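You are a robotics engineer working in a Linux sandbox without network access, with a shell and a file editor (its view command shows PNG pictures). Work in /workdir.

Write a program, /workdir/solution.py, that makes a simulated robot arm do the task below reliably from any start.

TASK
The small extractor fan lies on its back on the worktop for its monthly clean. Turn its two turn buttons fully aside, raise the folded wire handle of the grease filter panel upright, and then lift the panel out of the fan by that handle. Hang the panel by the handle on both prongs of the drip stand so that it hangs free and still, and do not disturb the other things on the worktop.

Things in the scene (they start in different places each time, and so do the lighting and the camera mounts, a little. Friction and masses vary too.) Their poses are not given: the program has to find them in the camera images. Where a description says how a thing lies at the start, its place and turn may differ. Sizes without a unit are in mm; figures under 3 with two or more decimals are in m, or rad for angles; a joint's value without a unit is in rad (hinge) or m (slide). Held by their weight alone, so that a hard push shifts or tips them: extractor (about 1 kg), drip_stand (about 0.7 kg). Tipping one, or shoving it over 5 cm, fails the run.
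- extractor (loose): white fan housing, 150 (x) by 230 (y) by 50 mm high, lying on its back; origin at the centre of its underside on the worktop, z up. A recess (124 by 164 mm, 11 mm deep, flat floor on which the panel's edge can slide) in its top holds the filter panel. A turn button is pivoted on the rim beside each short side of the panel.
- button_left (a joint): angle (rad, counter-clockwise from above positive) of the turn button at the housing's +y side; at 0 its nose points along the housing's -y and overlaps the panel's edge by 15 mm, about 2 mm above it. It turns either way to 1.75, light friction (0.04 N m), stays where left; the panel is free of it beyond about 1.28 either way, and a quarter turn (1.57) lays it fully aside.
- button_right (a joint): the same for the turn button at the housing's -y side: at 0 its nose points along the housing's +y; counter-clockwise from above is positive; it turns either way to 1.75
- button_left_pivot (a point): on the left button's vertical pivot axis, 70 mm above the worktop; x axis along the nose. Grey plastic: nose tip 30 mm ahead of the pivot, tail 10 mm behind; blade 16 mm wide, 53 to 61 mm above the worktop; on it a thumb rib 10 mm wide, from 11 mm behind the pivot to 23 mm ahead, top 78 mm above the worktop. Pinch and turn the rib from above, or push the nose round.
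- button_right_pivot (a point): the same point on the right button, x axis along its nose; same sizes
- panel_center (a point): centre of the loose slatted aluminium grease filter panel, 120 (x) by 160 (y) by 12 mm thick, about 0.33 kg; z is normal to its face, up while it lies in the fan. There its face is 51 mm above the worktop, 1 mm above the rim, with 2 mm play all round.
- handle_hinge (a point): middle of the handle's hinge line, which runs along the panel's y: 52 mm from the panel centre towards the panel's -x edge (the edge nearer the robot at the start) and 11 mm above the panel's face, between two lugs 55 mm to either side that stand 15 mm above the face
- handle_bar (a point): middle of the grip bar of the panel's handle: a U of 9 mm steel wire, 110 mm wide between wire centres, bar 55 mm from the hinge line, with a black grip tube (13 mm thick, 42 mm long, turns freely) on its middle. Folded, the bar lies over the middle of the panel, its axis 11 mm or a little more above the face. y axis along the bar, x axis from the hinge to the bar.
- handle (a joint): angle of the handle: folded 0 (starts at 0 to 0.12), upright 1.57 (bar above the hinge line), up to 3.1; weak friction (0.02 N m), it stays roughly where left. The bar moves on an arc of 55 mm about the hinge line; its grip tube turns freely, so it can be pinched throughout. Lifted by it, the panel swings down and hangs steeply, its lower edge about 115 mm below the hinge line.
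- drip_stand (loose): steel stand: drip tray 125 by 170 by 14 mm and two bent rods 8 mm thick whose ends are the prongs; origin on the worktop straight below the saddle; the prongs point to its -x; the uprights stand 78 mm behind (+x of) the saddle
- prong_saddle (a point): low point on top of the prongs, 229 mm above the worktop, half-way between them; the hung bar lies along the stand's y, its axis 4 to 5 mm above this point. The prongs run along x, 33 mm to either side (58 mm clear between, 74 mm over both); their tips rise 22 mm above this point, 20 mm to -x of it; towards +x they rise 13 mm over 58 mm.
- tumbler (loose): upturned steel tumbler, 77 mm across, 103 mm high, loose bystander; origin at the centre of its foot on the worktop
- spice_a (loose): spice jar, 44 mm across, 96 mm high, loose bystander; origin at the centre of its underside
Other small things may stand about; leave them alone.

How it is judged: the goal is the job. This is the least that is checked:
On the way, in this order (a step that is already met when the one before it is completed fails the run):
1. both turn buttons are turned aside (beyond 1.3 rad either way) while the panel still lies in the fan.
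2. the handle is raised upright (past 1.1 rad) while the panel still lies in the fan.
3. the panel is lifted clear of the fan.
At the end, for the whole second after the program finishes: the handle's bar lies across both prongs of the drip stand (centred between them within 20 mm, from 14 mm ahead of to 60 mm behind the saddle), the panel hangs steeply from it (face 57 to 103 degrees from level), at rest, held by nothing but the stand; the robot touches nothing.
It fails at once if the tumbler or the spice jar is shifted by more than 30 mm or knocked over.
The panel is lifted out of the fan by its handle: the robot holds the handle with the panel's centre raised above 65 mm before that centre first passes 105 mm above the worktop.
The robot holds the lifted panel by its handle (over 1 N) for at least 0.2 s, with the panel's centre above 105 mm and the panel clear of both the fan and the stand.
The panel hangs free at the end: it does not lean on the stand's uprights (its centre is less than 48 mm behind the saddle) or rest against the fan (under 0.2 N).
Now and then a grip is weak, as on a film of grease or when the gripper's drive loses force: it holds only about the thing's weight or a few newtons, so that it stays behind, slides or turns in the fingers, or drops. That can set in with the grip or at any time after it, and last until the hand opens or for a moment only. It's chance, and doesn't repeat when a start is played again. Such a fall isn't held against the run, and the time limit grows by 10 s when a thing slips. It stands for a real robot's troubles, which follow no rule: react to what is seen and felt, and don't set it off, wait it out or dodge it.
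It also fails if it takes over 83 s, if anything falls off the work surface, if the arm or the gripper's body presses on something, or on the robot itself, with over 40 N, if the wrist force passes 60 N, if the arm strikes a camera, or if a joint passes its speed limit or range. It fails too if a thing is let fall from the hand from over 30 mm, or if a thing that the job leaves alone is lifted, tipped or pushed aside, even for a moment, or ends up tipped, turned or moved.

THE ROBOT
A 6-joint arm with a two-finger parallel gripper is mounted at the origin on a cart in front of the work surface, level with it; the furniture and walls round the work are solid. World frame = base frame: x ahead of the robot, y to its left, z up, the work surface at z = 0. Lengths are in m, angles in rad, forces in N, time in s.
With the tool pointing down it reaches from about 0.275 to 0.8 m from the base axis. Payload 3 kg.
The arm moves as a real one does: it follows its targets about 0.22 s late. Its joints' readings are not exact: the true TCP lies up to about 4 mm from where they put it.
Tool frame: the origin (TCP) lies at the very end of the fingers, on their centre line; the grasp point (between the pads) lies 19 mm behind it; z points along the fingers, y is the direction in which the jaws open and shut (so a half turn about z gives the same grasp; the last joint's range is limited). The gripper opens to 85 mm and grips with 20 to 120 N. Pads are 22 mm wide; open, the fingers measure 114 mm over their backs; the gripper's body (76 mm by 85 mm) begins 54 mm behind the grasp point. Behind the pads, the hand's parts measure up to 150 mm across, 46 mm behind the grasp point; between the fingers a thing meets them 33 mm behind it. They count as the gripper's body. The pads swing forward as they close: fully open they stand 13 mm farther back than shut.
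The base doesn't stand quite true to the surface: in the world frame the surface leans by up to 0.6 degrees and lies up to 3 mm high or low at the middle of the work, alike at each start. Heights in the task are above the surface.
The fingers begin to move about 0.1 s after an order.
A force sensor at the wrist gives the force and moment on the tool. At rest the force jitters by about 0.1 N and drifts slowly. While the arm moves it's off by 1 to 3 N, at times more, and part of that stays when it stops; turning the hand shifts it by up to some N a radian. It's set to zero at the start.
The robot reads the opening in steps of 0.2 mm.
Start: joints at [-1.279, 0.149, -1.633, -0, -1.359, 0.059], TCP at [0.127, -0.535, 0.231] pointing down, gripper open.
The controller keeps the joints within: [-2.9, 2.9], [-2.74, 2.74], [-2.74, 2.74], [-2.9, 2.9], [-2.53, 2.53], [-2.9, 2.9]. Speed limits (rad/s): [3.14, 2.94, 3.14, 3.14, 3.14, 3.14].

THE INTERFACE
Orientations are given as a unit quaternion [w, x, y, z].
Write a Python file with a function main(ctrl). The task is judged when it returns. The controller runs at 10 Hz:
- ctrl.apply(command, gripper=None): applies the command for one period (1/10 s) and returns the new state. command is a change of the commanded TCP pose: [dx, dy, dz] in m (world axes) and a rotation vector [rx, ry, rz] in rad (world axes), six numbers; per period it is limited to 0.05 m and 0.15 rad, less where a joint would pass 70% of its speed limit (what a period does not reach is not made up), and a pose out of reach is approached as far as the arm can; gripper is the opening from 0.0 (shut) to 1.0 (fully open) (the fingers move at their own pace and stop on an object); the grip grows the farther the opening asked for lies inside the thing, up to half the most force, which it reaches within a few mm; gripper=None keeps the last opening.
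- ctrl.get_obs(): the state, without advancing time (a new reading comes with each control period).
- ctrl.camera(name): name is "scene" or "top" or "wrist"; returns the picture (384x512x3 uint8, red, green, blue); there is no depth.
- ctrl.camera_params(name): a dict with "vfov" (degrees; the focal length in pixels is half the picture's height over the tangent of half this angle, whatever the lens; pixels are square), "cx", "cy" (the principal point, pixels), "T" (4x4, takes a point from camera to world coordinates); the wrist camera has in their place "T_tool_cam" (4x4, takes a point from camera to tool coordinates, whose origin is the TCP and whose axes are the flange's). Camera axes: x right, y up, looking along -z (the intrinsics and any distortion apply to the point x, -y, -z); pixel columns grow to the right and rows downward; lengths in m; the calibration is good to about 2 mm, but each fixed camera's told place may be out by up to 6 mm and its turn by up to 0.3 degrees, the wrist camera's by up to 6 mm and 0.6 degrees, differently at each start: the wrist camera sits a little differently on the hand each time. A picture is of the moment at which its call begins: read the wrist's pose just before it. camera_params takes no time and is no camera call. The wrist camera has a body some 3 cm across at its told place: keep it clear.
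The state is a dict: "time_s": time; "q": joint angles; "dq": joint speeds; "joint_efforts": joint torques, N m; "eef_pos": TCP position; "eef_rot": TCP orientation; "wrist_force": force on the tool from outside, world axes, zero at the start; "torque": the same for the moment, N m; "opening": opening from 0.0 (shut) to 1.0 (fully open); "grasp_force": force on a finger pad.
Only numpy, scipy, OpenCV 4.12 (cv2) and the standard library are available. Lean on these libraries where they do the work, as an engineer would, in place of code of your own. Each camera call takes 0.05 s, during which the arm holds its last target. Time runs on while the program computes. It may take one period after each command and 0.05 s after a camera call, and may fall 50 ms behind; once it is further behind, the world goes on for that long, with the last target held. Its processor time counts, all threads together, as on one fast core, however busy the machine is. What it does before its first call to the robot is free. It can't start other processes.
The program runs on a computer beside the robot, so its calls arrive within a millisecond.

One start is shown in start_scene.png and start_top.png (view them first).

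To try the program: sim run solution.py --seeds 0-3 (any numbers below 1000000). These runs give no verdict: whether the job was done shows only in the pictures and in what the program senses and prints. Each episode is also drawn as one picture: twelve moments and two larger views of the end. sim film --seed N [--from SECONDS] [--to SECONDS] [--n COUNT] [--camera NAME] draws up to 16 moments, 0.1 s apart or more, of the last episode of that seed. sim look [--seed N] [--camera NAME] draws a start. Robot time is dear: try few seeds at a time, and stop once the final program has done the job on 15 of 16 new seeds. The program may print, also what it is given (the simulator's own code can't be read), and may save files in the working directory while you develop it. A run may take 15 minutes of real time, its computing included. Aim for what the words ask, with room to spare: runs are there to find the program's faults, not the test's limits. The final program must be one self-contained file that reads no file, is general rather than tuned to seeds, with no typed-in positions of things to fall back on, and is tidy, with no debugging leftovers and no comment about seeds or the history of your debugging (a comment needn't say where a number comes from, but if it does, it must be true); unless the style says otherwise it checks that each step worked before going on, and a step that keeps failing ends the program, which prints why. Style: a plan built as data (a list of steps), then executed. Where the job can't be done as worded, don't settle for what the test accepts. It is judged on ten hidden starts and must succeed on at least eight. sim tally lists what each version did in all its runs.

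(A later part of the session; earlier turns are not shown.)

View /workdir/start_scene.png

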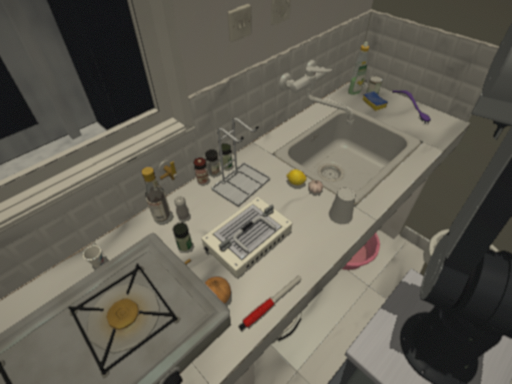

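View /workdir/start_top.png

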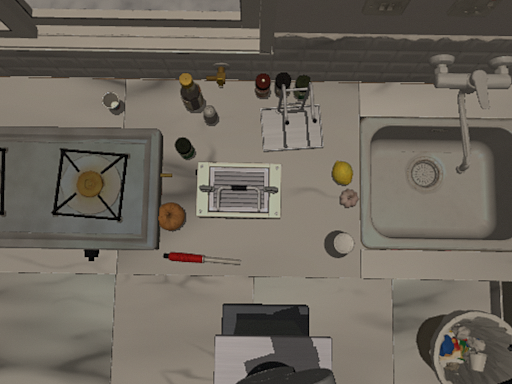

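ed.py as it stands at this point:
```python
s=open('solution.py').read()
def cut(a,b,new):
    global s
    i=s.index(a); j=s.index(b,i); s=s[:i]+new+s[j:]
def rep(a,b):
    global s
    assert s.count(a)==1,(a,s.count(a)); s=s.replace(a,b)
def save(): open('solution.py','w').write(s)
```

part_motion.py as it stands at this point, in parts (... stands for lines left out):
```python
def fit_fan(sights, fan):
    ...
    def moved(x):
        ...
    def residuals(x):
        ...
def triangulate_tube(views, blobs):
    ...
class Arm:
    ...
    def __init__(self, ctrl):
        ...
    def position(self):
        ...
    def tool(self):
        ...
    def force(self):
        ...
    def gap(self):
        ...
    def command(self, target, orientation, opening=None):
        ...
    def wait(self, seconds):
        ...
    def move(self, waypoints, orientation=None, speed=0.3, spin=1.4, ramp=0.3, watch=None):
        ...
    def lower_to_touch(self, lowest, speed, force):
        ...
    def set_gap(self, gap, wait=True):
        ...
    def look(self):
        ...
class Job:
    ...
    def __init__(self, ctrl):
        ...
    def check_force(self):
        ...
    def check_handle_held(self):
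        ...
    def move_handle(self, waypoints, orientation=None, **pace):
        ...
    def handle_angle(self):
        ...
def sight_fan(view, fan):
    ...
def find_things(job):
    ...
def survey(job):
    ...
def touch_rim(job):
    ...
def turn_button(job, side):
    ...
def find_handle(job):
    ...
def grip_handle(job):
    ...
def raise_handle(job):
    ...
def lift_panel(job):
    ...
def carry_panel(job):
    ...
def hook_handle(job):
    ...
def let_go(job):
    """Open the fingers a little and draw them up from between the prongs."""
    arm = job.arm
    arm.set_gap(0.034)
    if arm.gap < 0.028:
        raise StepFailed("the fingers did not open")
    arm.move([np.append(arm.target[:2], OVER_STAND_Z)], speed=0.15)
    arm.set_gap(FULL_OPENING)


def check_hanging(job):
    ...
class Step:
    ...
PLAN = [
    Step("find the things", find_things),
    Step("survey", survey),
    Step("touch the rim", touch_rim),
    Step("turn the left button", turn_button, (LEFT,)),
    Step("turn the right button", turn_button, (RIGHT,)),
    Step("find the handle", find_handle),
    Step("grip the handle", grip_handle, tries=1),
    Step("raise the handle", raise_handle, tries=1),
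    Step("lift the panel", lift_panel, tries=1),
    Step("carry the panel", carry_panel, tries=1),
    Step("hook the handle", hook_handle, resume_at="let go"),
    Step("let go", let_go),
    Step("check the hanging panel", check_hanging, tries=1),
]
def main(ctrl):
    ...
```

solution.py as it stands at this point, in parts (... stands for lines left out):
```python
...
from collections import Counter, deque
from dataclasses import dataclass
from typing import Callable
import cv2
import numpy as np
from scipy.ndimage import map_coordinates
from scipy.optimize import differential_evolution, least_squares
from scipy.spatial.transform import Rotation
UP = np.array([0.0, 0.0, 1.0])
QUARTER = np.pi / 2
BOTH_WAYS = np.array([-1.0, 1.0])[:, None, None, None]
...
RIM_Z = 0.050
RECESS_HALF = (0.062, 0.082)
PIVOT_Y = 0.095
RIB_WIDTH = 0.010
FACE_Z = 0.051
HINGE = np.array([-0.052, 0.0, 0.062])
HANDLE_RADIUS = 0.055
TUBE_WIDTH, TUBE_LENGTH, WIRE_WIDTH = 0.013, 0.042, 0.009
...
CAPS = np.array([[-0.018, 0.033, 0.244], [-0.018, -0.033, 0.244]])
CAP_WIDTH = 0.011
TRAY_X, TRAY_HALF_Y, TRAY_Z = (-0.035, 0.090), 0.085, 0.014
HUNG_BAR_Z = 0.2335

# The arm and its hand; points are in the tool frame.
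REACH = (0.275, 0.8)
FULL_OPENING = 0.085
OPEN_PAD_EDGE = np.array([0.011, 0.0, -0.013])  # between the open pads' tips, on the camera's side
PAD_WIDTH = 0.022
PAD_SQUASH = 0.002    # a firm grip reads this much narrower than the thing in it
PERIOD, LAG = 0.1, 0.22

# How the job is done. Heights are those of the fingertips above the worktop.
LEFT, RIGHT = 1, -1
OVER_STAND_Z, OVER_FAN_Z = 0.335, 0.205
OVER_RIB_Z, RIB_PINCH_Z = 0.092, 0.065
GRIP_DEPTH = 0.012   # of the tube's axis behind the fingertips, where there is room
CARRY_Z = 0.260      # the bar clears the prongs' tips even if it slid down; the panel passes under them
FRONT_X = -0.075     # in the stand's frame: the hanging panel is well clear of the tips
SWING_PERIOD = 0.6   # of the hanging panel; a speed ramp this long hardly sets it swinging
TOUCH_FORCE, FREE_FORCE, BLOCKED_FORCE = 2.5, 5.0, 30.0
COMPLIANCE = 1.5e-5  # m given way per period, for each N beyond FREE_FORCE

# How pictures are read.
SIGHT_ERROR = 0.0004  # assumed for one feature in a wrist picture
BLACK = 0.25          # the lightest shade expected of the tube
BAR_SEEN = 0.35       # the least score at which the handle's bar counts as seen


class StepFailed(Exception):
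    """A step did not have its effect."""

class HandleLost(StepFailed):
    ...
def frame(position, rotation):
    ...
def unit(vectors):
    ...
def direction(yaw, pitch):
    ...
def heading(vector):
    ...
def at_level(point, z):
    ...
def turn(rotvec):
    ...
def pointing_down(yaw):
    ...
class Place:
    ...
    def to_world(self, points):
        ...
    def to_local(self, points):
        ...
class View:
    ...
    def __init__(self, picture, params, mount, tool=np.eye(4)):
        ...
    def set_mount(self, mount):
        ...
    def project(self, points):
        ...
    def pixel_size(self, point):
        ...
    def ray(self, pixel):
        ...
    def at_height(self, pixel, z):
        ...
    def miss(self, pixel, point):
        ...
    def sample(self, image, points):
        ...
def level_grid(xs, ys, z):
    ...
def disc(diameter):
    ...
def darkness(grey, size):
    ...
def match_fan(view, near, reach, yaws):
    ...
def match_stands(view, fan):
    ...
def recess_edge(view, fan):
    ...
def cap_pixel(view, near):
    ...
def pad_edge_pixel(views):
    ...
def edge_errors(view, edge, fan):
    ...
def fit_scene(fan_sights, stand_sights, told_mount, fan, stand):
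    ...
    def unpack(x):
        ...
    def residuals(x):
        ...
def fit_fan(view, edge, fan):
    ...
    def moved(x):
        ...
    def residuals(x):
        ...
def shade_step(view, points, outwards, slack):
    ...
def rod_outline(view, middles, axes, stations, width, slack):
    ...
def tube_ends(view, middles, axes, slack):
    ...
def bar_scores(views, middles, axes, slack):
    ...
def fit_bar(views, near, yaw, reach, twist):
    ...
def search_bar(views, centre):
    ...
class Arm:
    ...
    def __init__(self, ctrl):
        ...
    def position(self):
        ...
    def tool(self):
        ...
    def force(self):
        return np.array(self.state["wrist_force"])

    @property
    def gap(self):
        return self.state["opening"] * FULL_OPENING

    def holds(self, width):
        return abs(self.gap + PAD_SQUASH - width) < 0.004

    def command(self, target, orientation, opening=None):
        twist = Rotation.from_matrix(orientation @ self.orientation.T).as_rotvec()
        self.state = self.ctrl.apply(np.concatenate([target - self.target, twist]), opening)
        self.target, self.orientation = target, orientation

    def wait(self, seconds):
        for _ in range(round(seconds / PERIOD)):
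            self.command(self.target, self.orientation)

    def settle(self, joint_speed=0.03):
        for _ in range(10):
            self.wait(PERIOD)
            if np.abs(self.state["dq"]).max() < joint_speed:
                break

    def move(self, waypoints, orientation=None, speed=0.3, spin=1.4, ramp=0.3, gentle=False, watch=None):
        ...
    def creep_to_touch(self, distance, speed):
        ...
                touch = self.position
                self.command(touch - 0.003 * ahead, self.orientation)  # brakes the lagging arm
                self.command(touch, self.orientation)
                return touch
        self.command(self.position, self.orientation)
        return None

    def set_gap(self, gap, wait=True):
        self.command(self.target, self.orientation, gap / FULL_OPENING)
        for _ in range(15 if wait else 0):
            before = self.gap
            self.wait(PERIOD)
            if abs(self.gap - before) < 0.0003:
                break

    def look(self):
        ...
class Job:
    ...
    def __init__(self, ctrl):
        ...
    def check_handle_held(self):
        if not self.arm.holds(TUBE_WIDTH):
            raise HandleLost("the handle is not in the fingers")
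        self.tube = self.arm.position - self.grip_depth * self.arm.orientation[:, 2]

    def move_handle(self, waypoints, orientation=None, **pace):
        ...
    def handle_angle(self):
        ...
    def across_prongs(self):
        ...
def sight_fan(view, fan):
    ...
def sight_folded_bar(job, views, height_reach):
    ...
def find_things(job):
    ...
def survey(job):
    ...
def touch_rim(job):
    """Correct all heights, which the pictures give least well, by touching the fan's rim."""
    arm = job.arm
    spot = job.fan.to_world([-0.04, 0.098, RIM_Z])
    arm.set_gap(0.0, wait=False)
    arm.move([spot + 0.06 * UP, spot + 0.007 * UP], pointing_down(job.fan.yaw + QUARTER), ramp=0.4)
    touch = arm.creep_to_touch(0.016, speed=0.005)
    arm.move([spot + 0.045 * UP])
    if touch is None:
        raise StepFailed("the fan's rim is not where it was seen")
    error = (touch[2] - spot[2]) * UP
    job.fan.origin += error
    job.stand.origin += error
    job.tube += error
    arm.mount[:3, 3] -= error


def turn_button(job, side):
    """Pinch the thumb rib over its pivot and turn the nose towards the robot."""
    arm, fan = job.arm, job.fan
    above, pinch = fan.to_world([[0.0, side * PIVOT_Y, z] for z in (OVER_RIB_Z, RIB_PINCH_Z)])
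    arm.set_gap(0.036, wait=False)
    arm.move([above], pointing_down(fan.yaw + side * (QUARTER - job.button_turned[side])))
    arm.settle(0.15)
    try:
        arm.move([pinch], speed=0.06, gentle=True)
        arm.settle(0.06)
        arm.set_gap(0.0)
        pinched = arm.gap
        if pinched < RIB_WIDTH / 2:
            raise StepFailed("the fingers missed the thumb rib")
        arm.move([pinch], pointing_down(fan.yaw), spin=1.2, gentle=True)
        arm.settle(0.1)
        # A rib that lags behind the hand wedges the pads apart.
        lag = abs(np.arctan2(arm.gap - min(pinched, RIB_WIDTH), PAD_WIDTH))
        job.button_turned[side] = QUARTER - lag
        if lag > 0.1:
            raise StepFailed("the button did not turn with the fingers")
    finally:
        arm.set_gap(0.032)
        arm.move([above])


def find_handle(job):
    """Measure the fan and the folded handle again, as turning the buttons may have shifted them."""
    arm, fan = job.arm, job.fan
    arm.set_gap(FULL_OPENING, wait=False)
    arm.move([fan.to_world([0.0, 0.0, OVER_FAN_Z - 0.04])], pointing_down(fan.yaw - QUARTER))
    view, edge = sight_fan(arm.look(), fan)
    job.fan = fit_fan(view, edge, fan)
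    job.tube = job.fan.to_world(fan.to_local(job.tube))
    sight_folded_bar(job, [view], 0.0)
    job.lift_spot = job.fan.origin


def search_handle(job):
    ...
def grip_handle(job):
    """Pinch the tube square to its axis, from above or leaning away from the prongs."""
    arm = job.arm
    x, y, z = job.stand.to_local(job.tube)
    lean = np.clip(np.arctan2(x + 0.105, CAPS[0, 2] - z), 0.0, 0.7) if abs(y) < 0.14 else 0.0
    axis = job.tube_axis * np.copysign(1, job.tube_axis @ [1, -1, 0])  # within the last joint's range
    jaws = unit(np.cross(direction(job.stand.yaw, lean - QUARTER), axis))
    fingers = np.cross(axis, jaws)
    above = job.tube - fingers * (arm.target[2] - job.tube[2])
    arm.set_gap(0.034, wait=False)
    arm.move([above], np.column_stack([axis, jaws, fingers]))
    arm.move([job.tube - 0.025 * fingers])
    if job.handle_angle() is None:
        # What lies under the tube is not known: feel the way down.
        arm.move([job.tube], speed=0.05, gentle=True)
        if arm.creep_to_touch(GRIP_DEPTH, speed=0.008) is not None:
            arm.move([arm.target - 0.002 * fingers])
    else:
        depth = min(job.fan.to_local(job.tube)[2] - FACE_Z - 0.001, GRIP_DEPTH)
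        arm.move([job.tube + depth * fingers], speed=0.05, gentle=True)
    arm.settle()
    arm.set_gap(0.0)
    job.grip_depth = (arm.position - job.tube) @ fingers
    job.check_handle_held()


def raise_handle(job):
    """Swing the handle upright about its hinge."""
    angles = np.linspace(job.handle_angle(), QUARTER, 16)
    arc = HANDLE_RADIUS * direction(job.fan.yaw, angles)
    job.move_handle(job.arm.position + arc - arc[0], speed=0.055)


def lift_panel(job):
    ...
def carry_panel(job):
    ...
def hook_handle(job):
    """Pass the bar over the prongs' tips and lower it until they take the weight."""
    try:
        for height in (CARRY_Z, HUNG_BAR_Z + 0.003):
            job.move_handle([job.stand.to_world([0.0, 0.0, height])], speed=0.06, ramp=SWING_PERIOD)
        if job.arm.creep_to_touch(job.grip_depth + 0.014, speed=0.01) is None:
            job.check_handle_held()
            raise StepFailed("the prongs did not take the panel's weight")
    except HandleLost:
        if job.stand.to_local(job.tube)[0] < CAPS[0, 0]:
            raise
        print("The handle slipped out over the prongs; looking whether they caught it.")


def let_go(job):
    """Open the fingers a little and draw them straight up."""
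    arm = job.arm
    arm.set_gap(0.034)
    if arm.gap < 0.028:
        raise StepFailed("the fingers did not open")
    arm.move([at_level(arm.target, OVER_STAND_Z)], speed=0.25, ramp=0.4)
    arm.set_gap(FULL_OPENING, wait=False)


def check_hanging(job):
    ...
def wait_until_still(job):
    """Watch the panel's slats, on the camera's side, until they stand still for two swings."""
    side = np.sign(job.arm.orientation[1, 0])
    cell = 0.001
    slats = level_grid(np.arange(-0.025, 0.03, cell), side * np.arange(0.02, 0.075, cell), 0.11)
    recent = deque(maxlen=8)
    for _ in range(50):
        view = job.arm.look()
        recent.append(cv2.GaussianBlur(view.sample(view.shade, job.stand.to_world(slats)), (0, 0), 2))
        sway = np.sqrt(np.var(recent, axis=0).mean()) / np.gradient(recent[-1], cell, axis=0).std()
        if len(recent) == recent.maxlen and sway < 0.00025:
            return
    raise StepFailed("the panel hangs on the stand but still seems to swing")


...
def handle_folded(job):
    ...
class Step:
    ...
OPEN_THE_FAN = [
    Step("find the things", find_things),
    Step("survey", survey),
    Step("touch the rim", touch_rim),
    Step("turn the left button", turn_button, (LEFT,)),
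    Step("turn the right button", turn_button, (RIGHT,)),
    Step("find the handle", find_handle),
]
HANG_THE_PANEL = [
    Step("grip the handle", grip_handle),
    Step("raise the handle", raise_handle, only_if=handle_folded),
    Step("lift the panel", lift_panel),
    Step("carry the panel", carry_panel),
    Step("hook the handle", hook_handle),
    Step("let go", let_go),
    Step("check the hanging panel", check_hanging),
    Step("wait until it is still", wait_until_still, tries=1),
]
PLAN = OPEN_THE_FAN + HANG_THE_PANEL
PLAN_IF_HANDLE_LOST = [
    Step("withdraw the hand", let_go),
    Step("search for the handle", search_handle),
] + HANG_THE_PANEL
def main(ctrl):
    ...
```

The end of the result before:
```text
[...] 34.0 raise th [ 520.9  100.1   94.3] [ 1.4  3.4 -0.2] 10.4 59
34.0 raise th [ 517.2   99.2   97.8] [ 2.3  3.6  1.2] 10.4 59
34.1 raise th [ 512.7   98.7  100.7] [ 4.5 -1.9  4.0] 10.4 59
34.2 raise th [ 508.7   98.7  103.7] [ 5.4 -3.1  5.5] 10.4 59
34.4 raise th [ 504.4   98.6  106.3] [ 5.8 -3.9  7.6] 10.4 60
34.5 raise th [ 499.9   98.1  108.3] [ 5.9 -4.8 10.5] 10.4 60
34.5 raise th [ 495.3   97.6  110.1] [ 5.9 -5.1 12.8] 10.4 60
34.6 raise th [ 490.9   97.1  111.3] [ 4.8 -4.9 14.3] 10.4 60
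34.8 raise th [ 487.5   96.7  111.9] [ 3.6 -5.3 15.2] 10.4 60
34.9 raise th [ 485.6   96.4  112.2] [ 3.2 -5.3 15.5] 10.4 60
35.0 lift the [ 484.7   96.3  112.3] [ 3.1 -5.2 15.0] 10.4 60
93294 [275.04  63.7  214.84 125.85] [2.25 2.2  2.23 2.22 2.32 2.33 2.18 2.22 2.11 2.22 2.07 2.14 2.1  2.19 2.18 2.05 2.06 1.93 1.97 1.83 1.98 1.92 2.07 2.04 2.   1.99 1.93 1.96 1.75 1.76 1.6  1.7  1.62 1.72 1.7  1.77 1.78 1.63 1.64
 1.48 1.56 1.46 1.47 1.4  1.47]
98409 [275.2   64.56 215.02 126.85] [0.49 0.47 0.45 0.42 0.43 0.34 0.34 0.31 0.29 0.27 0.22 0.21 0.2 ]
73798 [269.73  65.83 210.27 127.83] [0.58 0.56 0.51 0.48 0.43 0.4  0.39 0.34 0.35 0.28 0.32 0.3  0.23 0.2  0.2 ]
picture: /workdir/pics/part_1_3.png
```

```bash
cd /workdir; python3 - <<'E'
from ed import *
cut("    def holds(","    def command","")
cut("PAD_SQUASH","PERIOD, LAG","")
cut("    def set_gap(","    def look(",'''    def set_gap(self, gap):
        """Start the fingers towards a gap, without waiting for them."""
        self.command(self.target, self.orientation, gap / FULL_OPENING)

    def pinch(self):
        self.set_gap(0.0)
        for _ in range(15):
            before = self.gap
            self.wait()
            if abs(self.gap - before) < 0.0003:
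                break

    def release(self):
        self.set_gap(RELEASE_GAP)
        for _ in range(15):
            self.wait()
            if self.gap > RELEASE_GAP - 0.002:
                return
        raise StepFailed("the fingers did not open")

''')
rep('''    def wait(self, seconds):
        for _ in range(round(seconds / PERIOD)):
            self.command(self.target, self.orientation)
''','''    def wait(self):
        self.command(self.target, self.orientation)
''')
rep("            self.wait(PERIOD)\n","            self.wait()\n")
rep("if not self.arm.holds(TUBE_WIDTH):","if self.arm.gap < EMPTY_GAP:")
rep("arm.set_gap(0.0, wait=False)","arm.set_gap(0.0)")
rep("arm.set_gap(0.036, wait=False)","arm.set_gap(0.042)")
rep('''        arm.set_gap(0.0)
        pinched = arm.gap
        if pinched < RIB_WIDTH / 2:''','''        arm.pinch()
        pinched = arm.gap
        if pinched < EMPTY_GAP:''')
rep("arm.set_gap(0.032)","arm.release()")
rep("above, pinch = fan","above, at_rib = fan"); rep("arm.move([pinch], speed","arm.move([at_rib], speed"); rep("arm.move([pinch], point","arm.move([at_rib], point")
import ed; ed.s=ed.s.replace("set_gap(FULL_OPENING, wait=False)","set_gap(FULL_OPENING)")
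cut("    arm.set_gap(0.034, wait=False)","def raise_handle",'''    arm.set_gap(2 * TUBE_WIDTH)
    arm.move([above], np.column_stack([axis, jaws, fingers]))
    arm.move([job.tube - 0.025 * fingers])
    arm.settle(0.15)
    if job.handle_angle() is None:
        # What lies under the tube is not known: feel how much room the fingertips have.
        arm.move([job.tube - 0.004 * fingers], speed=0.04, gentle=True)
        arm.creep_to_touch(GRIP_DEPTH + 0.007, speed=0.008)
        depth = (arm.position - job.tube) @ fingers - 0.0025
        arm.move([job.tube + (depth - 0.01) * fingers])
        arm.settle()
    else:
        depth = min(job.fan.to_local(job.tube)[2] - FACE_Z - 0.0015, GRIP_DEPTH)
    arm.move([job.tube + depth * fingers], speed=0.05, gentle=True)
    arm.settle()
    arm.pinch()
    if arm.gap > TUBE_WIDTH + 0.003:
        raise HandleLost("the fingers closed on something thicker than the handle")
    job.grip_depth = (arm.position - job.tube) @ fingers
    job.check_handle_held()


''')
rep('''    arm.set_gap(0.034)
    if arm.gap < 0.028:
        raise StepFailed("the fingers did not open")
''',"    arm.release()\n")
rep("job.stand.to_world([0.0, 0.0, height])","job.stand.to_world([0.002, 0.0, height])")
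rep("    for _ in range(50):\n        view = job.arm.look()","    while len(recent) < recent.maxlen or job.arm.state[\"time_s\"] < LATEST_END:\n        view = job.arm.look()")
rep("GRIP_DEPTH = 0.012 ","RELEASE_GAP, EMPTY_GAP = 0.033, 0.004\nGRIP_DEPTH = 0.013 ")
rep("\n\n# How pictures","\nLATEST_END = 80.0    # no more waiting for the panel to be still after this time\n\n# How pictures")
save()
E
cat solution.py; awk 'length>110' solution.py
```

```text
"""Take the grease filter panel out of the extractor fan and hang it on the drip stand.

The top camera gives rough places. A few wrist pictures are then fitted together, which yields
the poses of the things and the true mount of the wrist camera at once. The job itself is the
list PLAN at the end of this file. Units: m, rad, N, s.
"""
from collections import Counter, deque
from dataclasses import dataclass
from typing import Callable

import cv2
import numpy as np
from scipy.ndimage import map_coordinates
from scipy.optimize import differential_evolution, least_squares
from scipy.spatial.transform import Rotation

UP = np.array([0.0, 0.0, 1.0])
QUARTER = np.pi / 2
BOTH_WAYS = np.array([-1.0, 1.0])[:, None, None, None]

# The fan, in its own frame.
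RIM_Z = 0.050
RECESS_HALF = (0.062, 0.082)
PIVOT_Y = 0.095
RIB_WIDTH = 0.010
FACE_Z = 0.051
HINGE = np.array([-0.052, 0.0, 0.062])
HANDLE_RADIUS = 0.055
TUBE_WIDTH, TUBE_LENGTH, WIRE_WIDTH = 0.013, 0.042, 0.009

# The stand, in its own frame. Each prong ends in a black cap.
CAPS = np.array([[-0.018, 0.033, 0.244], [-0.018, -0.033, 0.244]])
CAP_WIDTH = 0.011
TRAY_X, TRAY_HALF_Y, TRAY_Z = (-0.035, 0.090), 0.085, 0.014
HUNG_BAR_Z = 0.2335

# The arm and its hand; points are in the tool frame.
REACH = (0.275, 0.8)
FULL_OPENING = 0.085
OPEN_PAD_EDGE = np.array([0.011, 0.0, -0.013])  # between the open pads' tips, on the camera's side
PAD_WIDTH = 0.022
PERIOD, LAG = 0.1, 0.22

# How the job is done. Heights are those of the fingertips above the worktop.
LEFT, RIGHT = 1, -1
OVER_STAND_Z, OVER_FAN_Z = 0.335, 0.205
OVER_RIB_Z, RIB_PINCH_Z = 0.092, 0.065
RELEASE_GAP, EMPTY_GAP = 0.033, 0.004
GRIP_DEPTH = 0.013   # of the tube's axis behind the fingertips, where there is room
CARRY_Z = 0.260      # the bar clears the prongs' tips even if it slid down; the panel passes under them
FRONT_X = -0.075     # in the stand's frame: the hanging panel is well clear of the tips
SWING_PERIOD = 0.6   # of the hanging panel; a speed ramp this long hardly sets it swinging
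TOUCH_FORCE, FREE_FORCE, BLOCKED_FORCE = 2.5, 5.0, 30.0
COMPLIANCE = 1.5e-5  # m given way per period, for each N beyond FREE_FORCE
LATEST_END = 80.0    # no more waiting for the panel to be still after this time

# How pictures are read.
SIGHT_ERROR = 0.0004  # assumed for one feature in a wrist picture
BLACK = 0.25          # the lightest shade expected of the tube
BAR_SEEN = 0.35       # the least score at which the handle's bar counts as seen


class StepFailed(Exception):
    """A step did not have its effect."""


class HandleLost(StepFailed):
    """The handle is not where it should be and has to be found again."""


# ---------------------------------------------------------------- geometry

def frame(position, rotation):
    pose = np.eye(4)
    pose[:3, :3], pose[:3, 3] = rotation, position
    return pose


def unit(vectors):
    return vectors / np.linalg.norm(vectors, axis=-1, keepdims=True)


def direction(yaw, pitch):
    return np.stack([np.cos(yaw) * np.cos(pitch), np.sin(yaw) * np.cos(pitch), np.sin(pitch)], axis=-1)


def heading(vector):
    return np.arctan2(vector[1], vector[0])


def at_level(point, z):
    return np.append(point[:2], z)


def turn(rotvec):
    return Rotation.from_rotvec(rotvec).as_matrix()


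def pointing_down(yaw):
    """Tool orientation with the fingers down and the camera's side towards yaw."""
    return turn(yaw * UP) @ np.diag([1.0, -1.0, -1.0])


@dataclass
class Place:
    """Pose of a thing that stands on the worktop."""
    origin: np.ndarray
    yaw: float

    def to_world(self, points):
        return np.asarray(points) @ turn(self.yaw * UP).T + self.origin

    def to_local(self, points):
        return (np.asarray(points) - self.origin) @ turn(self.yaw * UP)


# ---------------------------------------------------------------- vision

class View:
    """A picture and the camera that took it, mounted on the tool or fixed in the world."""

    def __init__(self, picture, params, mount, tool=np.eye(4)):
        self.grey = cv2.cvtColor(picture, cv2.COLOR_RGB2GRAY).astype(np.float32)
        brightness = cv2.GaussianBlur(picture.max(axis=2).astype(np.float32), (3, 3), 0)
        black, white = np.percentile(brightness[::4, ::4], [3, 90])
        self.shade = np.float32(np.maximum(brightness - black, 0) / (white - black))  # 0 black, 1 white
        self.focal = picture.shape[0] / 2 / np.tan(np.radians(params["vfov"]) / 2)
        self.centre = np.array([params["cx"], params["cy"]])
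        self.tool = tool
        self.set_mount(mount)

    def set_mount(self, mount):
        pose = self.tool @ mount
        self.axes, self.eye = pose[:3, :3], pose[:3, 3]

    def project(self, points):
        local = (np.asarray(points) - self.eye) @ self.axes
        return self.centre + self.focal * local[..., :2] * [-1, 1] / local[..., 2:]

    def pixel_size(self, point):
        return (self.eye - point) @ self.axes[:, 2] / self.focal

    def ray(self, pixel):
        u, v = (pixel - self.centre) / self.focal
        return self.axes @ [u, -v, -1.0] / np.sqrt(u * u + v * v + 1)

    def at_height(self, pixel, z):
        ray = self.ray(pixel)
        return self.eye + ray * (z - self.eye[2]) / ray[2]

    def miss(self, pixel, point):
        """A vector as long as the distance by which the pixel's ray misses the point."""
        return np.cross(self.ray(pixel), point - self.eye)

    def sample(self, image, points):
        """The values of an image the size of the picture where the points appear."""
        return map_coordinates(image.T, np.moveaxis(self.project(points), -1, 0), order=1, mode="nearest")


def level_grid(xs, ys, z):
    return np.stack(np.broadcast_arrays(xs[:, None], ys[None, :], z), axis=-1)


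def disc(diameter):
    size = int(diameter) | 1
    return cv2.getStructuringElement(cv2.MORPH_ELLIPSE, (size, size))


def darkness(grey, size):
    """How much darker (0 to 1) than their surroundings the details narrower than size are."""
    return 1 - grey / np.maximum(cv2.morphologyEx(grey, cv2.MORPH_CLOSE, disc(size)), 1)


def match_fan(view, near, reach, yaws):
    """Find the fan by the dark gap round its panel and the black tube in the middle."""
    cell, half = 0.002, 55
    span = np.arange(-reach - half * cell, reach + half * cell, cell)
    grid = level_grid(span, span, RIM_Z) + near
    dark = darkness(view.sample(view.grey, grid), 11)
    span = np.arange(-half, half + 1) * cell
    matches = []
    for yaw in yaws:
        x, y, _ = np.moveaxis(np.abs(level_grid(span, span, 0.0) @ turn(yaw * UP)), -1, 0)
        gap = np.exp(-((np.maximum(x - RECESS_HALF[0], y - RECESS_HALF[1]) + 0.001) / 0.003) ** 2)
        tube = np.float32((x < TUBE_WIDTH / 2) & (y < TUBE_LENGTH / 2))
        scores = (cv2.matchTemplate(dark, np.float32(gap), cv2.TM_CCOEFF_NORMED)
                  * cv2.dilate(cv2.matchTemplate(dark, tube / tube.sum(), cv2.TM_CCORR), disc(11)) ** 2)
        _, score, _, (column, row) = cv2.minMaxLoc(scores)
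        matches.append((score, Place(grid[row + half, column + half] - RIM_Z * UP, yaw)))
    score, fan = max(matches, key=lambda match: match[0])
    if score < 0.04:
        raise StepFailed("the fan is not to be seen")
    return fan


def match_stands(view, fan):
    """Places where two black dots stand over a tray's outline, the likeliest first."""
    dots = cv2.GaussianBlur(darkness(view.grey, 9), (3, 3), 0)
    rows, columns = np.nonzero((dots == cv2.dilate(dots, disc(7))) & (dots > 0.4))
    caps = [(view.at_height(np.array([columns[i], rows[i]]), CAPS[0, 2]), dots[rows[i], columns[i]])
            for i in range(len(rows))]
    caps = [(cap, dark) for cap, dark in caps if REACH[0] < np.hypot(*cap[:2]) < REACH[1]]
    lines = cv2.dilate(np.minimum(darkness(view.grey, 5), 0.25) / 0.25, disc(5))
    xs, ys = np.linspace(*TRAY_X, 30), np.linspace(-TRAY_HALF_Y, TRAY_HALF_Y, 30)
    tray = level_grid(xs, ys, TRAY_Z)
    outline = np.array([tray[0], tray[-1], tray[:, 0], tray[:, -1]])
    matches = []
    for left, left_dark in caps:
        for right, right_dark in caps:
            across = left - right
            yaw = np.arctan2(-across[0], across[1])
            if abs(np.linalg.norm(across) - 2 * CAPS[0, 1]) > 0.005 or abs(yaw) > 1.0:
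                continue
            stand = Place((left + right) / 2 - turn(yaw * UP) @ CAPS.mean(axis=0), yaw)
            if np.linalg.norm(stand.origin - fan.origin) > 0.1:
                score = 2 * min(left_dark, right_dark) + view.sample(lines, stand.to_world(outline)).mean()
                matches.append((score, stand))
    return [stand for _, stand in sorted(matches, key=lambda match: -match[0])]


def recess_edge(view, fan):
    """Pixels on the recess's edge, each with the axis and the coordinate it has in the fan."""
    found = []
    offsets = np.arange(0.007, -0.006, -0.0002)
    for axis, stretches in ((0, (-0.032, 0.0, 0.032)), (1, (-0.047, 0.047))):
        for side in (-1, 1):
            for middle in stretches:
                grid = level_grid(side * (RECESS_HALF[axis] + offsets),
                                  middle + np.linspace(-0.011, 0.011, 23), RIM_Z)
                grid = fan.to_world(grid[..., [1, 0, 2]] if axis else grid)
                strip = view.sample(view.grey, grid)
                profile = np.median(strip / np.maximum(strip[:10].mean(axis=0), 1), axis=1)
                gap = profile.argmin()
                rim = np.flatnonzero(profile[:gap] > 0.85)
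                if profile[gap] < 0.8 and rim.size:
                    found.append((view.project(grid[rim[-1], 11]), axis, side * RECESS_HALF[axis]))
    return found


def cap_pixel(view, near):
    """The middle of the black patch near a point that best fits a prong's cap."""
    scale = view.pixel_size(near)
    shade = cv2.morphologyEx(view.shade, cv2.MORPH_OPEN, disc(3))
    shade = cv2.morphologyEx(shade, cv2.MORPH_CLOSE, disc(0.55 * CAP_WIDTH / scale))
    patches = []
    for level in (0.07, 0.11, 0.16, 0.22, 0.3, 0.4):
        contours, _ = cv2.findContours(np.uint8(shade < level), cv2.RETR_EXTERNAL, cv2.CHAIN_APPROX_NONE)
        for middle, sides, _ in map(cv2.minAreaRect, contours):
            misfit = np.abs(np.log((np.array(sides) + 1) * scale / CAP_WIDTH))
            distance = np.linalg.norm(middle - view.project(near)) * scale / 0.028
            if distance < 1 and misfit.max() < 0.45:
                patches.append((misfit.sum() + 0.4 * distance, middle))
    if not patches:
        raise StepFailed("the prongs' caps are not to be seen")
    return np.array(min(patches)[1])


def pad_edge_pixel(views):
    """Where OPEN_PAD_EDGE appears: the fingers are what stays dark in all the wrist pictures."""
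    brightest = np.max([view.grey for view in views], axis=0)
    _, labels = cv2.connectedComponents(np.uint8(brightest < 0.55 * np.median(brightest)))
    hand = np.isin(labels, labels[-1][labels[-1] > 0])
    hand = cv2.morphologyEx(np.uint8(hand), cv2.MORPH_OPEN, np.ones((5, 5), np.uint8))
    rows, columns = np.nonzero(hand)
    on_left = columns < views[0].centre[0]
    tips = []
    for finger in (on_left, ~on_left):
        top = rows[finger].min()
        tips.append([columns[finger & (rows <= top + 2)].mean(), top - 0.5])
    return np.mean(tips, axis=0)


def edge_errors(view, edge, fan):
    return np.array([fan.to_local(view.at_height(pixel, fan.origin[2] + RIM_Z))[axis] - coordinate
                     for pixel, axis, coordinate in edge])


def fit_scene(fan_sights, stand_sights, told_mount, fan, stand):
    """Fit the wrist camera's mount, the fan and the stand to all the wrist pictures at once."""
    views = [view for view, _ in fan_sights + stand_sights]
    pad_pixel = pad_edge_pixel(views)
    pad_edge = (views[0].tool @ np.append(OPEN_PAD_EDGE, 1))[:3]

    def unpack(x):
        return (told_mount @ frame(x[:3], turn(x[3:6])),
                Place(fan.origin + x[6:9], fan.yaw + x[9]),
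                Place(stand.origin + x[10:13], stand.yaw + x[13]))

    def residuals(x):
        mount, fan, stand = unpack(x)
        for view in views:
            view.set_mount(mount)
        errors = [edge_errors(view, edge, fan) for view, edge in fan_sights]
        errors += [view.miss(pixel, cap) for view, pixels in stand_sights
                   for pixel, cap in zip(pixels, stand.to_world(CAPS))]
        errors.append(views[0].miss(pad_pixel, pad_edge))
        heights = [fan.origin[2] / 0.004, (stand.origin[2] - fan.origin[2]) / 0.0015]
        return np.concatenate([np.concatenate(errors) / SIGHT_ERROR, x[:3] / 0.004, x[3:6] / 0.006, heights])

    fit = least_squares(residuals, np.zeros(14), loss="soft_l1", x_scale=0.003, ftol=1e-4, max_nfev=40)
    if np.median(np.abs(fit.fun)) > 2:
        raise StepFailed("the wrist pictures do not agree")
    return unpack(fit.x)


def fit_fan(view, edge, fan):
    """Fit the fan's place on the worktop to a picture from the calibrated wrist camera."""
    def moved(x):
        return Place(fan.origin + [x[0], x[1], 0.0], fan.yaw + x[2])

    def residuals(x):
        return edge_errors(view, edge, moved(x)) / SIGHT_ERROR

    return moved(least_squares(residuals, np.zeros(3), loss="soft_l1", x_scale=0.003, ftol=1e-4).x)


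def shade_step(view, points, outwards, slack):
    """How clearly (-1 to 1) the picture gets lighter going outwards over the points."""
    inner, outer = view.sample(view.shade, [points - slack * outwards, points + slack * outwards])
    return np.tanh(3 * (outer - inner) / (outer + inner + 0.4))


def rod_outline(view, middles, axes, stations, width, slack):
    """The shade steps at the outline of rods, by side, station along the rod and rod."""
    outwards = BOTH_WAYS * unit(np.cross(axes, view.eye - middles))
    points = middles + np.asarray(stations)[:, None, None] * axes
    return shade_step(view, points + outwards * width / 2, outwards, slack)


def tube_ends(view, middles, axes, slack):
    """The lesser of the shade steps at the tube's two ends."""
    facing = middles + 0.0055 * unit(np.cross(np.cross(axes, view.eye - middles), axes))
    outwards = BOTH_WAYS * axes
    return shade_step(view, facing + outwards * TUBE_LENGTH / 2, outwards, slack).min(axis=(0, 1))


def bar_scores(views, middles, axes, slack):
    """How well (up to 1) poses of the bar fit: a black tube, with wire going on beyond its ends."""
    on_tube = np.linspace(-0.017, 0.017, 6)
    on_wire = [-0.038, -0.033, -0.027, 0.027, 0.033, 0.038]
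    total = 0.0
    for view in views:
        tube = rod_outline(view, middles, axes, on_tube, TUBE_WIDTH, slack).mean(axis=1).min(axis=0)
        wire = np.abs(rod_outline(view, middles, axes, on_wire, WIRE_WIDTH, slack)).mean(axis=(0, 1))
        shade = view.sample(view.shade, middles + on_tube[:, None, None] * axes)
        total += (tube_ends(view, middles, axes, slack) + tube + wire) / 3
        total -= np.maximum(shade - BLACK, 0).mean(axis=0)
    return total / len(views)


def fit_bar(views, near, yaw, reach, twist):
< truncated lines 352-451 >
...ise StepFailed("the hand is blocked")
                give += COMPLIANCE * (self.force - np.clip(self.force, -FREE_FORCE, FREE_FORCE))

    def creep_to_touch(self, distance, speed):
        """Creep along the fingers until something resists. Returns the TCP there, or None."""
        self.settle()
        ahead, resting = self.orientation[:, 2], self.force
        for _ in range(round((distance / speed + LAG) / PERIOD)):
            self.command(self.target + speed * PERIOD * ahead, self.orientation)
            if (resting - self.force) @ ahead > TOUCH_FORCE:
                touch = self.position
                self.command(touch - 0.003 * ahead, self.orientation)  # brakes the lagging arm
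                self.command(touch, self.orientation)
                return touch
        self.command(self.position, self.orientation)
        return None

    def set_gap(self, gap):
        """Start the fingers towards a gap, without waiting for them."""
        self.command(self.target, self.orientation, gap / FULL_OPENING)

    def pinch(self):
        self.set_gap(0.0)
        for _ in range(15):
            before = self.gap
            self.wait()
            if abs(self.gap - before) < 0.0003:
                break

    def release(self):
        self.set_gap(RELEASE_GAP)
        for _ in range(15):
            self.wait()
            if self.gap > RELEASE_GAP - 0.002:
                return
        raise StepFailed("the fingers did not open")

    def look(self):
        self.settle(0.012)
        tool = self.tool
        return View(self.ctrl.camera("wrist"), self.ctrl.camera_params("wrist"), self.mount, tool)


# ---------------------------------------------------------------- steps

class Job:
    """The arm and what is known about the things."""

    def __init__(self, ctrl):
        self.arm = Arm(ctrl)
        self.fan = self.stand = None
        self.stand_guesses = []
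        self.button_turned = {LEFT: 0.0, RIGHT: 0.0}
        self.tube = self.tube_axis = None  # where the handle's tube was last seen or held
        self.lift_spot = None              # over which the panel is to be lifted
        self.grip_depth = 0.0

    def check_handle_held(self):
        if self.arm.gap < EMPTY_GAP:
            raise HandleLost("the handle is not in the fingers")
        self.tube = self.arm.position - self.grip_depth * self.arm.orientation[:, 2]

    def move_handle(self, waypoints, orientation=None, **pace):
        """Move the fingertips with the handle in them, and check that it came along."""
        self.arm.move(waypoints, orientation, gentle=True, watch=self.check_handle_held, **pace)
        self.arm.settle(0.06)
        self.check_handle_held()
        if np.linalg.norm(self.arm.position - waypoints[-1]) > 0.008:
            raise StepFailed("the handle was held back on its way")

    def handle_angle(self):
        """The handle's angle, or None if its tube shows that the panel is not seated in the fan."""
        x, y, z = self.fan.to_local(self.tube) - HINGE
        skew = np.linalg.norm(np.cross(self.tube_axis, turn(self.fan.yaw * UP)[:, 1]))
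        if abs(np.hypot(x, z) - HANDLE_RADIUS) < 0.007 and abs(y) < 0.007 and z > -0.007 and skew < 0.15:
            return np.arctan2(max(z, 0.0), x)
        return None

    def across_prongs(self):
        """The nearer of the two tool orientations that lay the bar across the prongs."""
        return pointing_down(self.stand.yaw + np.copysign(QUARTER, self.arm.orientation[1, 0]))


def sight_fan(view, fan):
    edge = recess_edge(view, match_fan(view, fan.origin, 0.03, fan.yaw + np.radians(np.arange(-6, 7))))
    if len(edge) < 5:
        raise StepFailed("the edge of the fan's recess is not to be seen")
    return view, edge


def sight_folded_bar(job, views, height_reach):
    tube, axis, score = fit_bar(views, job.tube, job.fan.yaw + QUARTER, [0.005, 0.005, height_reach], [0, 0])
    if score < BAR_SEEN:
        raise StepFailed("the folded handle is not to be seen")
    job.tube, job.tube_axis = tube, axis


def find_things(job):
    """Get rough places for the fan and the stand from the top camera."""
    ctrl = job.arm.ctrl
    params = ctrl.camera_params("top")
    view = View(ctrl.camera("top"), params, np.array(params["T"]))
    job.fan = match_fan(view, view.at_height(view.centre, 0.0), 0.25, np.radians(np.arange(-45, 46, 2)))
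    job.stand_guesses = match_stands(view, job.fan)
    if not job.stand_guesses:
        raise StepFailed("the drip stand is not to be seen")


def survey(job):
    """Measure the stand, the fan, the handle and the wrist camera's mount from several sides."""
    arm, fan, stand = job.arm, job.fan, job.stand_guesses[0]
    stand_sights, fan_sights = [], []
    for x in (0.0, -0.085):
        spot = stand.to_world([x, 0.025, OVER_STAND_Z])
        arm.move([at_level(arm.target, spot[2]), spot], pointing_down(stand.yaw - QUARTER),
                 speed=0.45, ramp=0.4)
        view = arm.look()
        try:
            stand_sights.append((view, [cap_pixel(view, cap) for cap in stand.to_world(CAPS)]))
        except StepFailed:
            job.stand_guesses.append(job.stand_guesses.pop(0))
            raise
    for x, y, yaw in ((-0.01, 0.0, -QUARTER), (-0.01, -0.04, 0.0), (0.0, 0.0, QUARTER)):
        arm.move([fan.to_world([x, y, OVER_FAN_Z])], pointing_down(fan.yaw + yaw))
        fan_sights.append(sight_fan(arm.look(), fan))
    arm.mount, job.fan, job.stand = fit_scene(fan_sights, stand_sights, arm.mount, fan, stand)
    job.tube = job.fan.to_world(HINGE + [HANDLE_RADIUS, 0.0, 0.0033])
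    sight_folded_bar(job, [view for view, _ in fan_sights], 0.0033)


def touch_rim(job):
    """Correct all heights, which the pictures give least well, by touching the fan's rim."""
    arm = job.arm
    spot = job.fan.to_world([-0.04, 0.098, RIM_Z])
    arm.set_gap(0.0)
    arm.move([spot + 0.06 * UP, spot + 0.007 * UP], pointing_down(job.fan.yaw + QUARTER), ramp=0.4)
    touch = arm.creep_to_touch(0.016, speed=0.005)
    arm.move([spot + 0.045 * UP])
    if touch is None:
        raise StepFailed("the fan's rim is not where it was seen")
    error = (touch[2] - spot[2]) * UP
    job.fan.origin += error
    job.stand.origin += error
    job.tube += error
    arm.mount[:3, 3] -= error


def turn_button(job, side):
    """Pinch the thumb rib over its pivot and turn the nose towards the robot."""
    arm, fan = job.arm, job.fan
    above, at_rib = fan.to_world([[0.0, side * PIVOT_Y, z] for z in (OVER_RIB_Z, RIB_PINCH_Z)])
    arm.set_gap(0.042)
    arm.move([above], pointing_down(fan.yaw + side * (QUARTER - job.button_turned[side])))
    arm.settle(0.15)
    try:
        arm.move([at_rib], speed=0.06, gentle=True)
        arm.settle(0.06)
        arm.pinch()
        pinched = arm.gap
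        if pinched < EMPTY_GAP:
            raise StepFailed("the fingers missed the thumb rib")
        arm.move([at_rib], pointing_down(fan.yaw), spin=1.2, gentle=True)
        arm.settle(0.1)
        # A rib that lags behind the hand wedges the pads apart.
        lag = abs(np.arctan2(arm.gap - min(pinched, RIB_WIDTH), PAD_WIDTH))
        job.button_turned[side] = QUARTER - lag
        if lag > 0.1:
            raise StepFailed("the button did not turn with the fingers")
    finally:
        arm.release()
        arm.move([above])


def find_handle(job):
    """Measure the fan and the folded handle again, as turning the buttons may have shifted them."""
    arm, fan = job.arm, job.fan
    arm.set_gap(FULL_OPENING)
    arm.move([fan.to_world([0.0, 0.0, OVER_FAN_Z - 0.04])], pointing_down(fan.yaw - QUARTER))
    view, edge = sight_fan(arm.look(), fan)
    job.fan = fit_fan(view, edge, fan)
    job.tube = job.fan.to_world(fan.to_local(job.tube))
    sight_folded_bar(job, [view], 0.0)
    job.lift_spot = job.fan.origin


def search_handle(job):
    """Find the handle after it slipped. The panel topples towards the robot, so look that way."""
    arm, lost_at = job.arm, job.tube
    views = []
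    for x in (0.03, -0.07, -0.17):
        arm.move([at_level(lost_at + [x, 0.0, 0.0], OVER_STAND_Z)], pointing_down(-QUARTER))
        views.append(arm.look())
    tube, axis, score = search_bar(views, lost_at - [0.06, 0.0, 0.0])
    if score < BAR_SEEN:
        job.tube = job.fan.origin  # where the next try looks
        raise StepFailed("the handle is not to be seen")
    job.tube, job.tube_axis = tube, axis
    job.lift_spot = lost_at if job.handle_angle() is None else job.fan.origin


def grip_handle(job):
    """Pinch the tube square to its axis, from above or leaning away from the prongs."""
    arm = job.arm
    x, y, z = job.stand.to_local(job.tube)
    lean = np.clip(np.arctan2(x + 0.105, CAPS[0, 2] - z), 0.0, 0.7) if abs(y) < 0.14 else 0.0
    axis = job.tube_axis * np.copysign(1, job.tube_axis @ [1, -1, 0])  # within the last joint's range
    jaws = unit(np.cross(direction(job.stand.yaw, lean - QUARTER), axis))
    fingers = np.cross(axis, jaws)
    above = job.tube - fingers * (arm.target[2] - job.tube[2])
    arm.set_gap(2 * TUBE_WIDTH)
    arm.move([above], np.column_stack([axis, jaws, fingers]))
    arm.move([job.tube - 0.025 * fingers])
    arm.settle(0.15)
    if job.handle_angle() is None:
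        # What lies under the tube is not known: feel how much room the fingertips have.
        arm.move([job.tube - 0.004 * fingers], speed=0.04, gentle=True)
        arm.creep_to_touch(GRIP_DEPTH + 0.007, speed=0.008)
        depth = (arm.position - job.tube) @ fingers - 0.0025
        arm.move([job.tube + (depth - 0.01) * fingers])
        arm.settle()
    else:
        depth = min(job.fan.to_local(job.tube)[2] - FACE_Z - 0.0015, GRIP_DEPTH)
    arm.move([job.tube + depth * fingers], speed=0.05, gentle=True)
    arm.settle()
    arm.pinch()
    if arm.gap > TUBE_WIDTH + 0.003:
        raise HandleLost("the fingers closed on something thicker than the handle")
    job.grip_depth = (arm.position - job.tube) @ fingers
    job.check_handle_held()


def raise_handle(job):
    """Swing the handle upright about its hinge."""
    angles = np.linspace(job.handle_angle(), QUARTER, 16)
    arc = HANDLE_RADIUS * direction(job.fan.yaw, angles)
    job.move_handle(job.arm.position + arc - arc[0], speed=0.055)


def lift_panel(job):
    """Lift the handle until the panel hangs from it, drawing it over the panel's lower edge."""
    x, y, _ = job.stand.to_local(job.lift_spot)
    top = job.stand.to_world([min(x, FRONT_X - 0.02), y, CARRY_Z])
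    path = [top - 0.06 * UP, top] if job.arm.target[2] < top[2] - 0.06 else [top]
    job.move_handle(path, pointing_down(heading(job.arm.orientation[:, 0])), speed=0.08, ramp=SWING_PERIOD)


def carry_panel(job):
    """Bring the handle's opening in front of the prongs."""
    job.move_handle([job.stand.to_world([FRONT_X, 0.0, CARRY_Z])], job.across_prongs(),
                    speed=0.14, spin=0.6, ramp=SWING_PERIOD)


def hook_handle(job):
    """Pass the bar over the prongs' tips and lower it until they take the weight."""
    try:
        for height in (CARRY_Z, HUNG_BAR_Z + 0.003):
            job.move_handle([job.stand.to_world([0.002, 0.0, height])], speed=0.06, ramp=SWING_PERIOD)
        if job.arm.creep_to_touch(job.grip_depth + 0.014, speed=0.01) is None:
            job.check_handle_held()
            raise StepFailed("the prongs did not take the panel's weight")
    except HandleLost:
        if job.stand.to_local(job.tube)[0] < CAPS[0, 0]:
            raise
        print("The handle slipped out over the prongs; looking whether they caught it.")


def let_go(job):
    """Open the fingers a little and draw them straight up."""
    arm = job.arm
    arm.release()
    arm.move([at_level(arm.target, OVER_STAND_Z)], speed=0.25, ramp=0.4)
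    arm.set_gap(FULL_OPENING)


def check_hanging(job):
    """See that the bar lies across the prongs, with its tube between them."""
    arm, stand = job.arm, job.stand
    arm.move([stand.to_world([0.0, 0.0, OVER_STAND_Z])], job.across_prongs())
    job.tube, _, score = fit_bar([arm.look()], stand.to_world([0.008, 0.0, HUNG_BAR_Z]), stand.yaw + QUARTER,
                                 [0.018, 0.016, 0.0], [0.0, 0.0])
    if score < BAR_SEEN:
        raise HandleLost("the handle is not on the prongs")


def wait_until_still(job):
    """Watch the panel's slats, on the camera's side, until they stand still for two swings."""
    side = np.sign(job.arm.orientation[1, 0])
    cell = 0.001
    slats = level_grid(np.arange(-0.025, 0.03, cell), side * np.arange(0.02, 0.075, cell), 0.11)
    recent = deque(maxlen=8)
    while len(recent) < recent.maxlen or job.arm.state["time_s"] < LATEST_END:
        view = job.arm.look()
        recent.append(cv2.GaussianBlur(view.sample(view.shade, job.stand.to_world(slats)), (0, 0), 2))
        sway = np.sqrt(np.var(recent, axis=0).mean()) / np.gradient(recent[-1], cell, axis=0).std()
        if len(recent) == recent.maxlen and sway < 0.00025:
            return
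    raise StepFailed("the panel hangs on the stand but still seems to swing")


# ---------------------------------------------------------------- plan

def handle_folded(job):
    angle = job.handle_angle()
    return angle is not None and angle < 1.45


@dataclass
class Step:
    name: str
    action: Callable          # raises StepFailed if it did not have its effect
    arguments: tuple = ()
    only_if: Callable = None
    tries: int = 3


OPEN_THE_FAN = [
    Step("find the things", find_things),
    Step("survey", survey),
    Step("touch the rim", touch_rim),
    Step("turn the left button", turn_button, (LEFT,)),
    Step("turn the right button", turn_button, (RIGHT,)),
    Step("find the handle", find_handle),
]
HANG_THE_PANEL = [
    Step("grip the handle", grip_handle),
    Step("raise the handle", raise_handle, only_if=handle_folded),
    Step("lift the panel", lift_panel),
    Step("carry the panel", carry_panel),
    Step("hook the handle", hook_handle),
    Step("let go", let_go),
    Step("check the hanging panel", check_hanging),
    Step("wait until it is still", wait_until_still, tries=1),
]
PLAN = OPEN_THE_FAN + HANG_THE_PANEL
PLAN_IF_HANDLE_LOST = [
    Step("withdraw the hand", let_go),
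    Step("search for the handle", search_handle),
] + HANG_THE_PANEL


def main(ctrl):
    job, steps, failures = Job(ctrl), list(PLAN), Counter()
    while steps:
        step = steps[0]
        try:
            if step.only_if is None or step.only_if(job):
                step.action(job, *step.arguments)
            steps.pop(0)
        except StepFailed as failure:
            print(f"At {job.arm.state['time_s']:.1f} s '{step.name}' failed: {failure}.")
            failures[step.name] += 1
            if failures[step.name] >= step.tries:
                print(f"Giving up, as '{step.name}' keeps failing.")
                return
            if isinstance(failure, HandleLost):
                steps = list(PLAN_IF_HANDLE_LOST)
    print("The panel hangs on the drip stand.")
```

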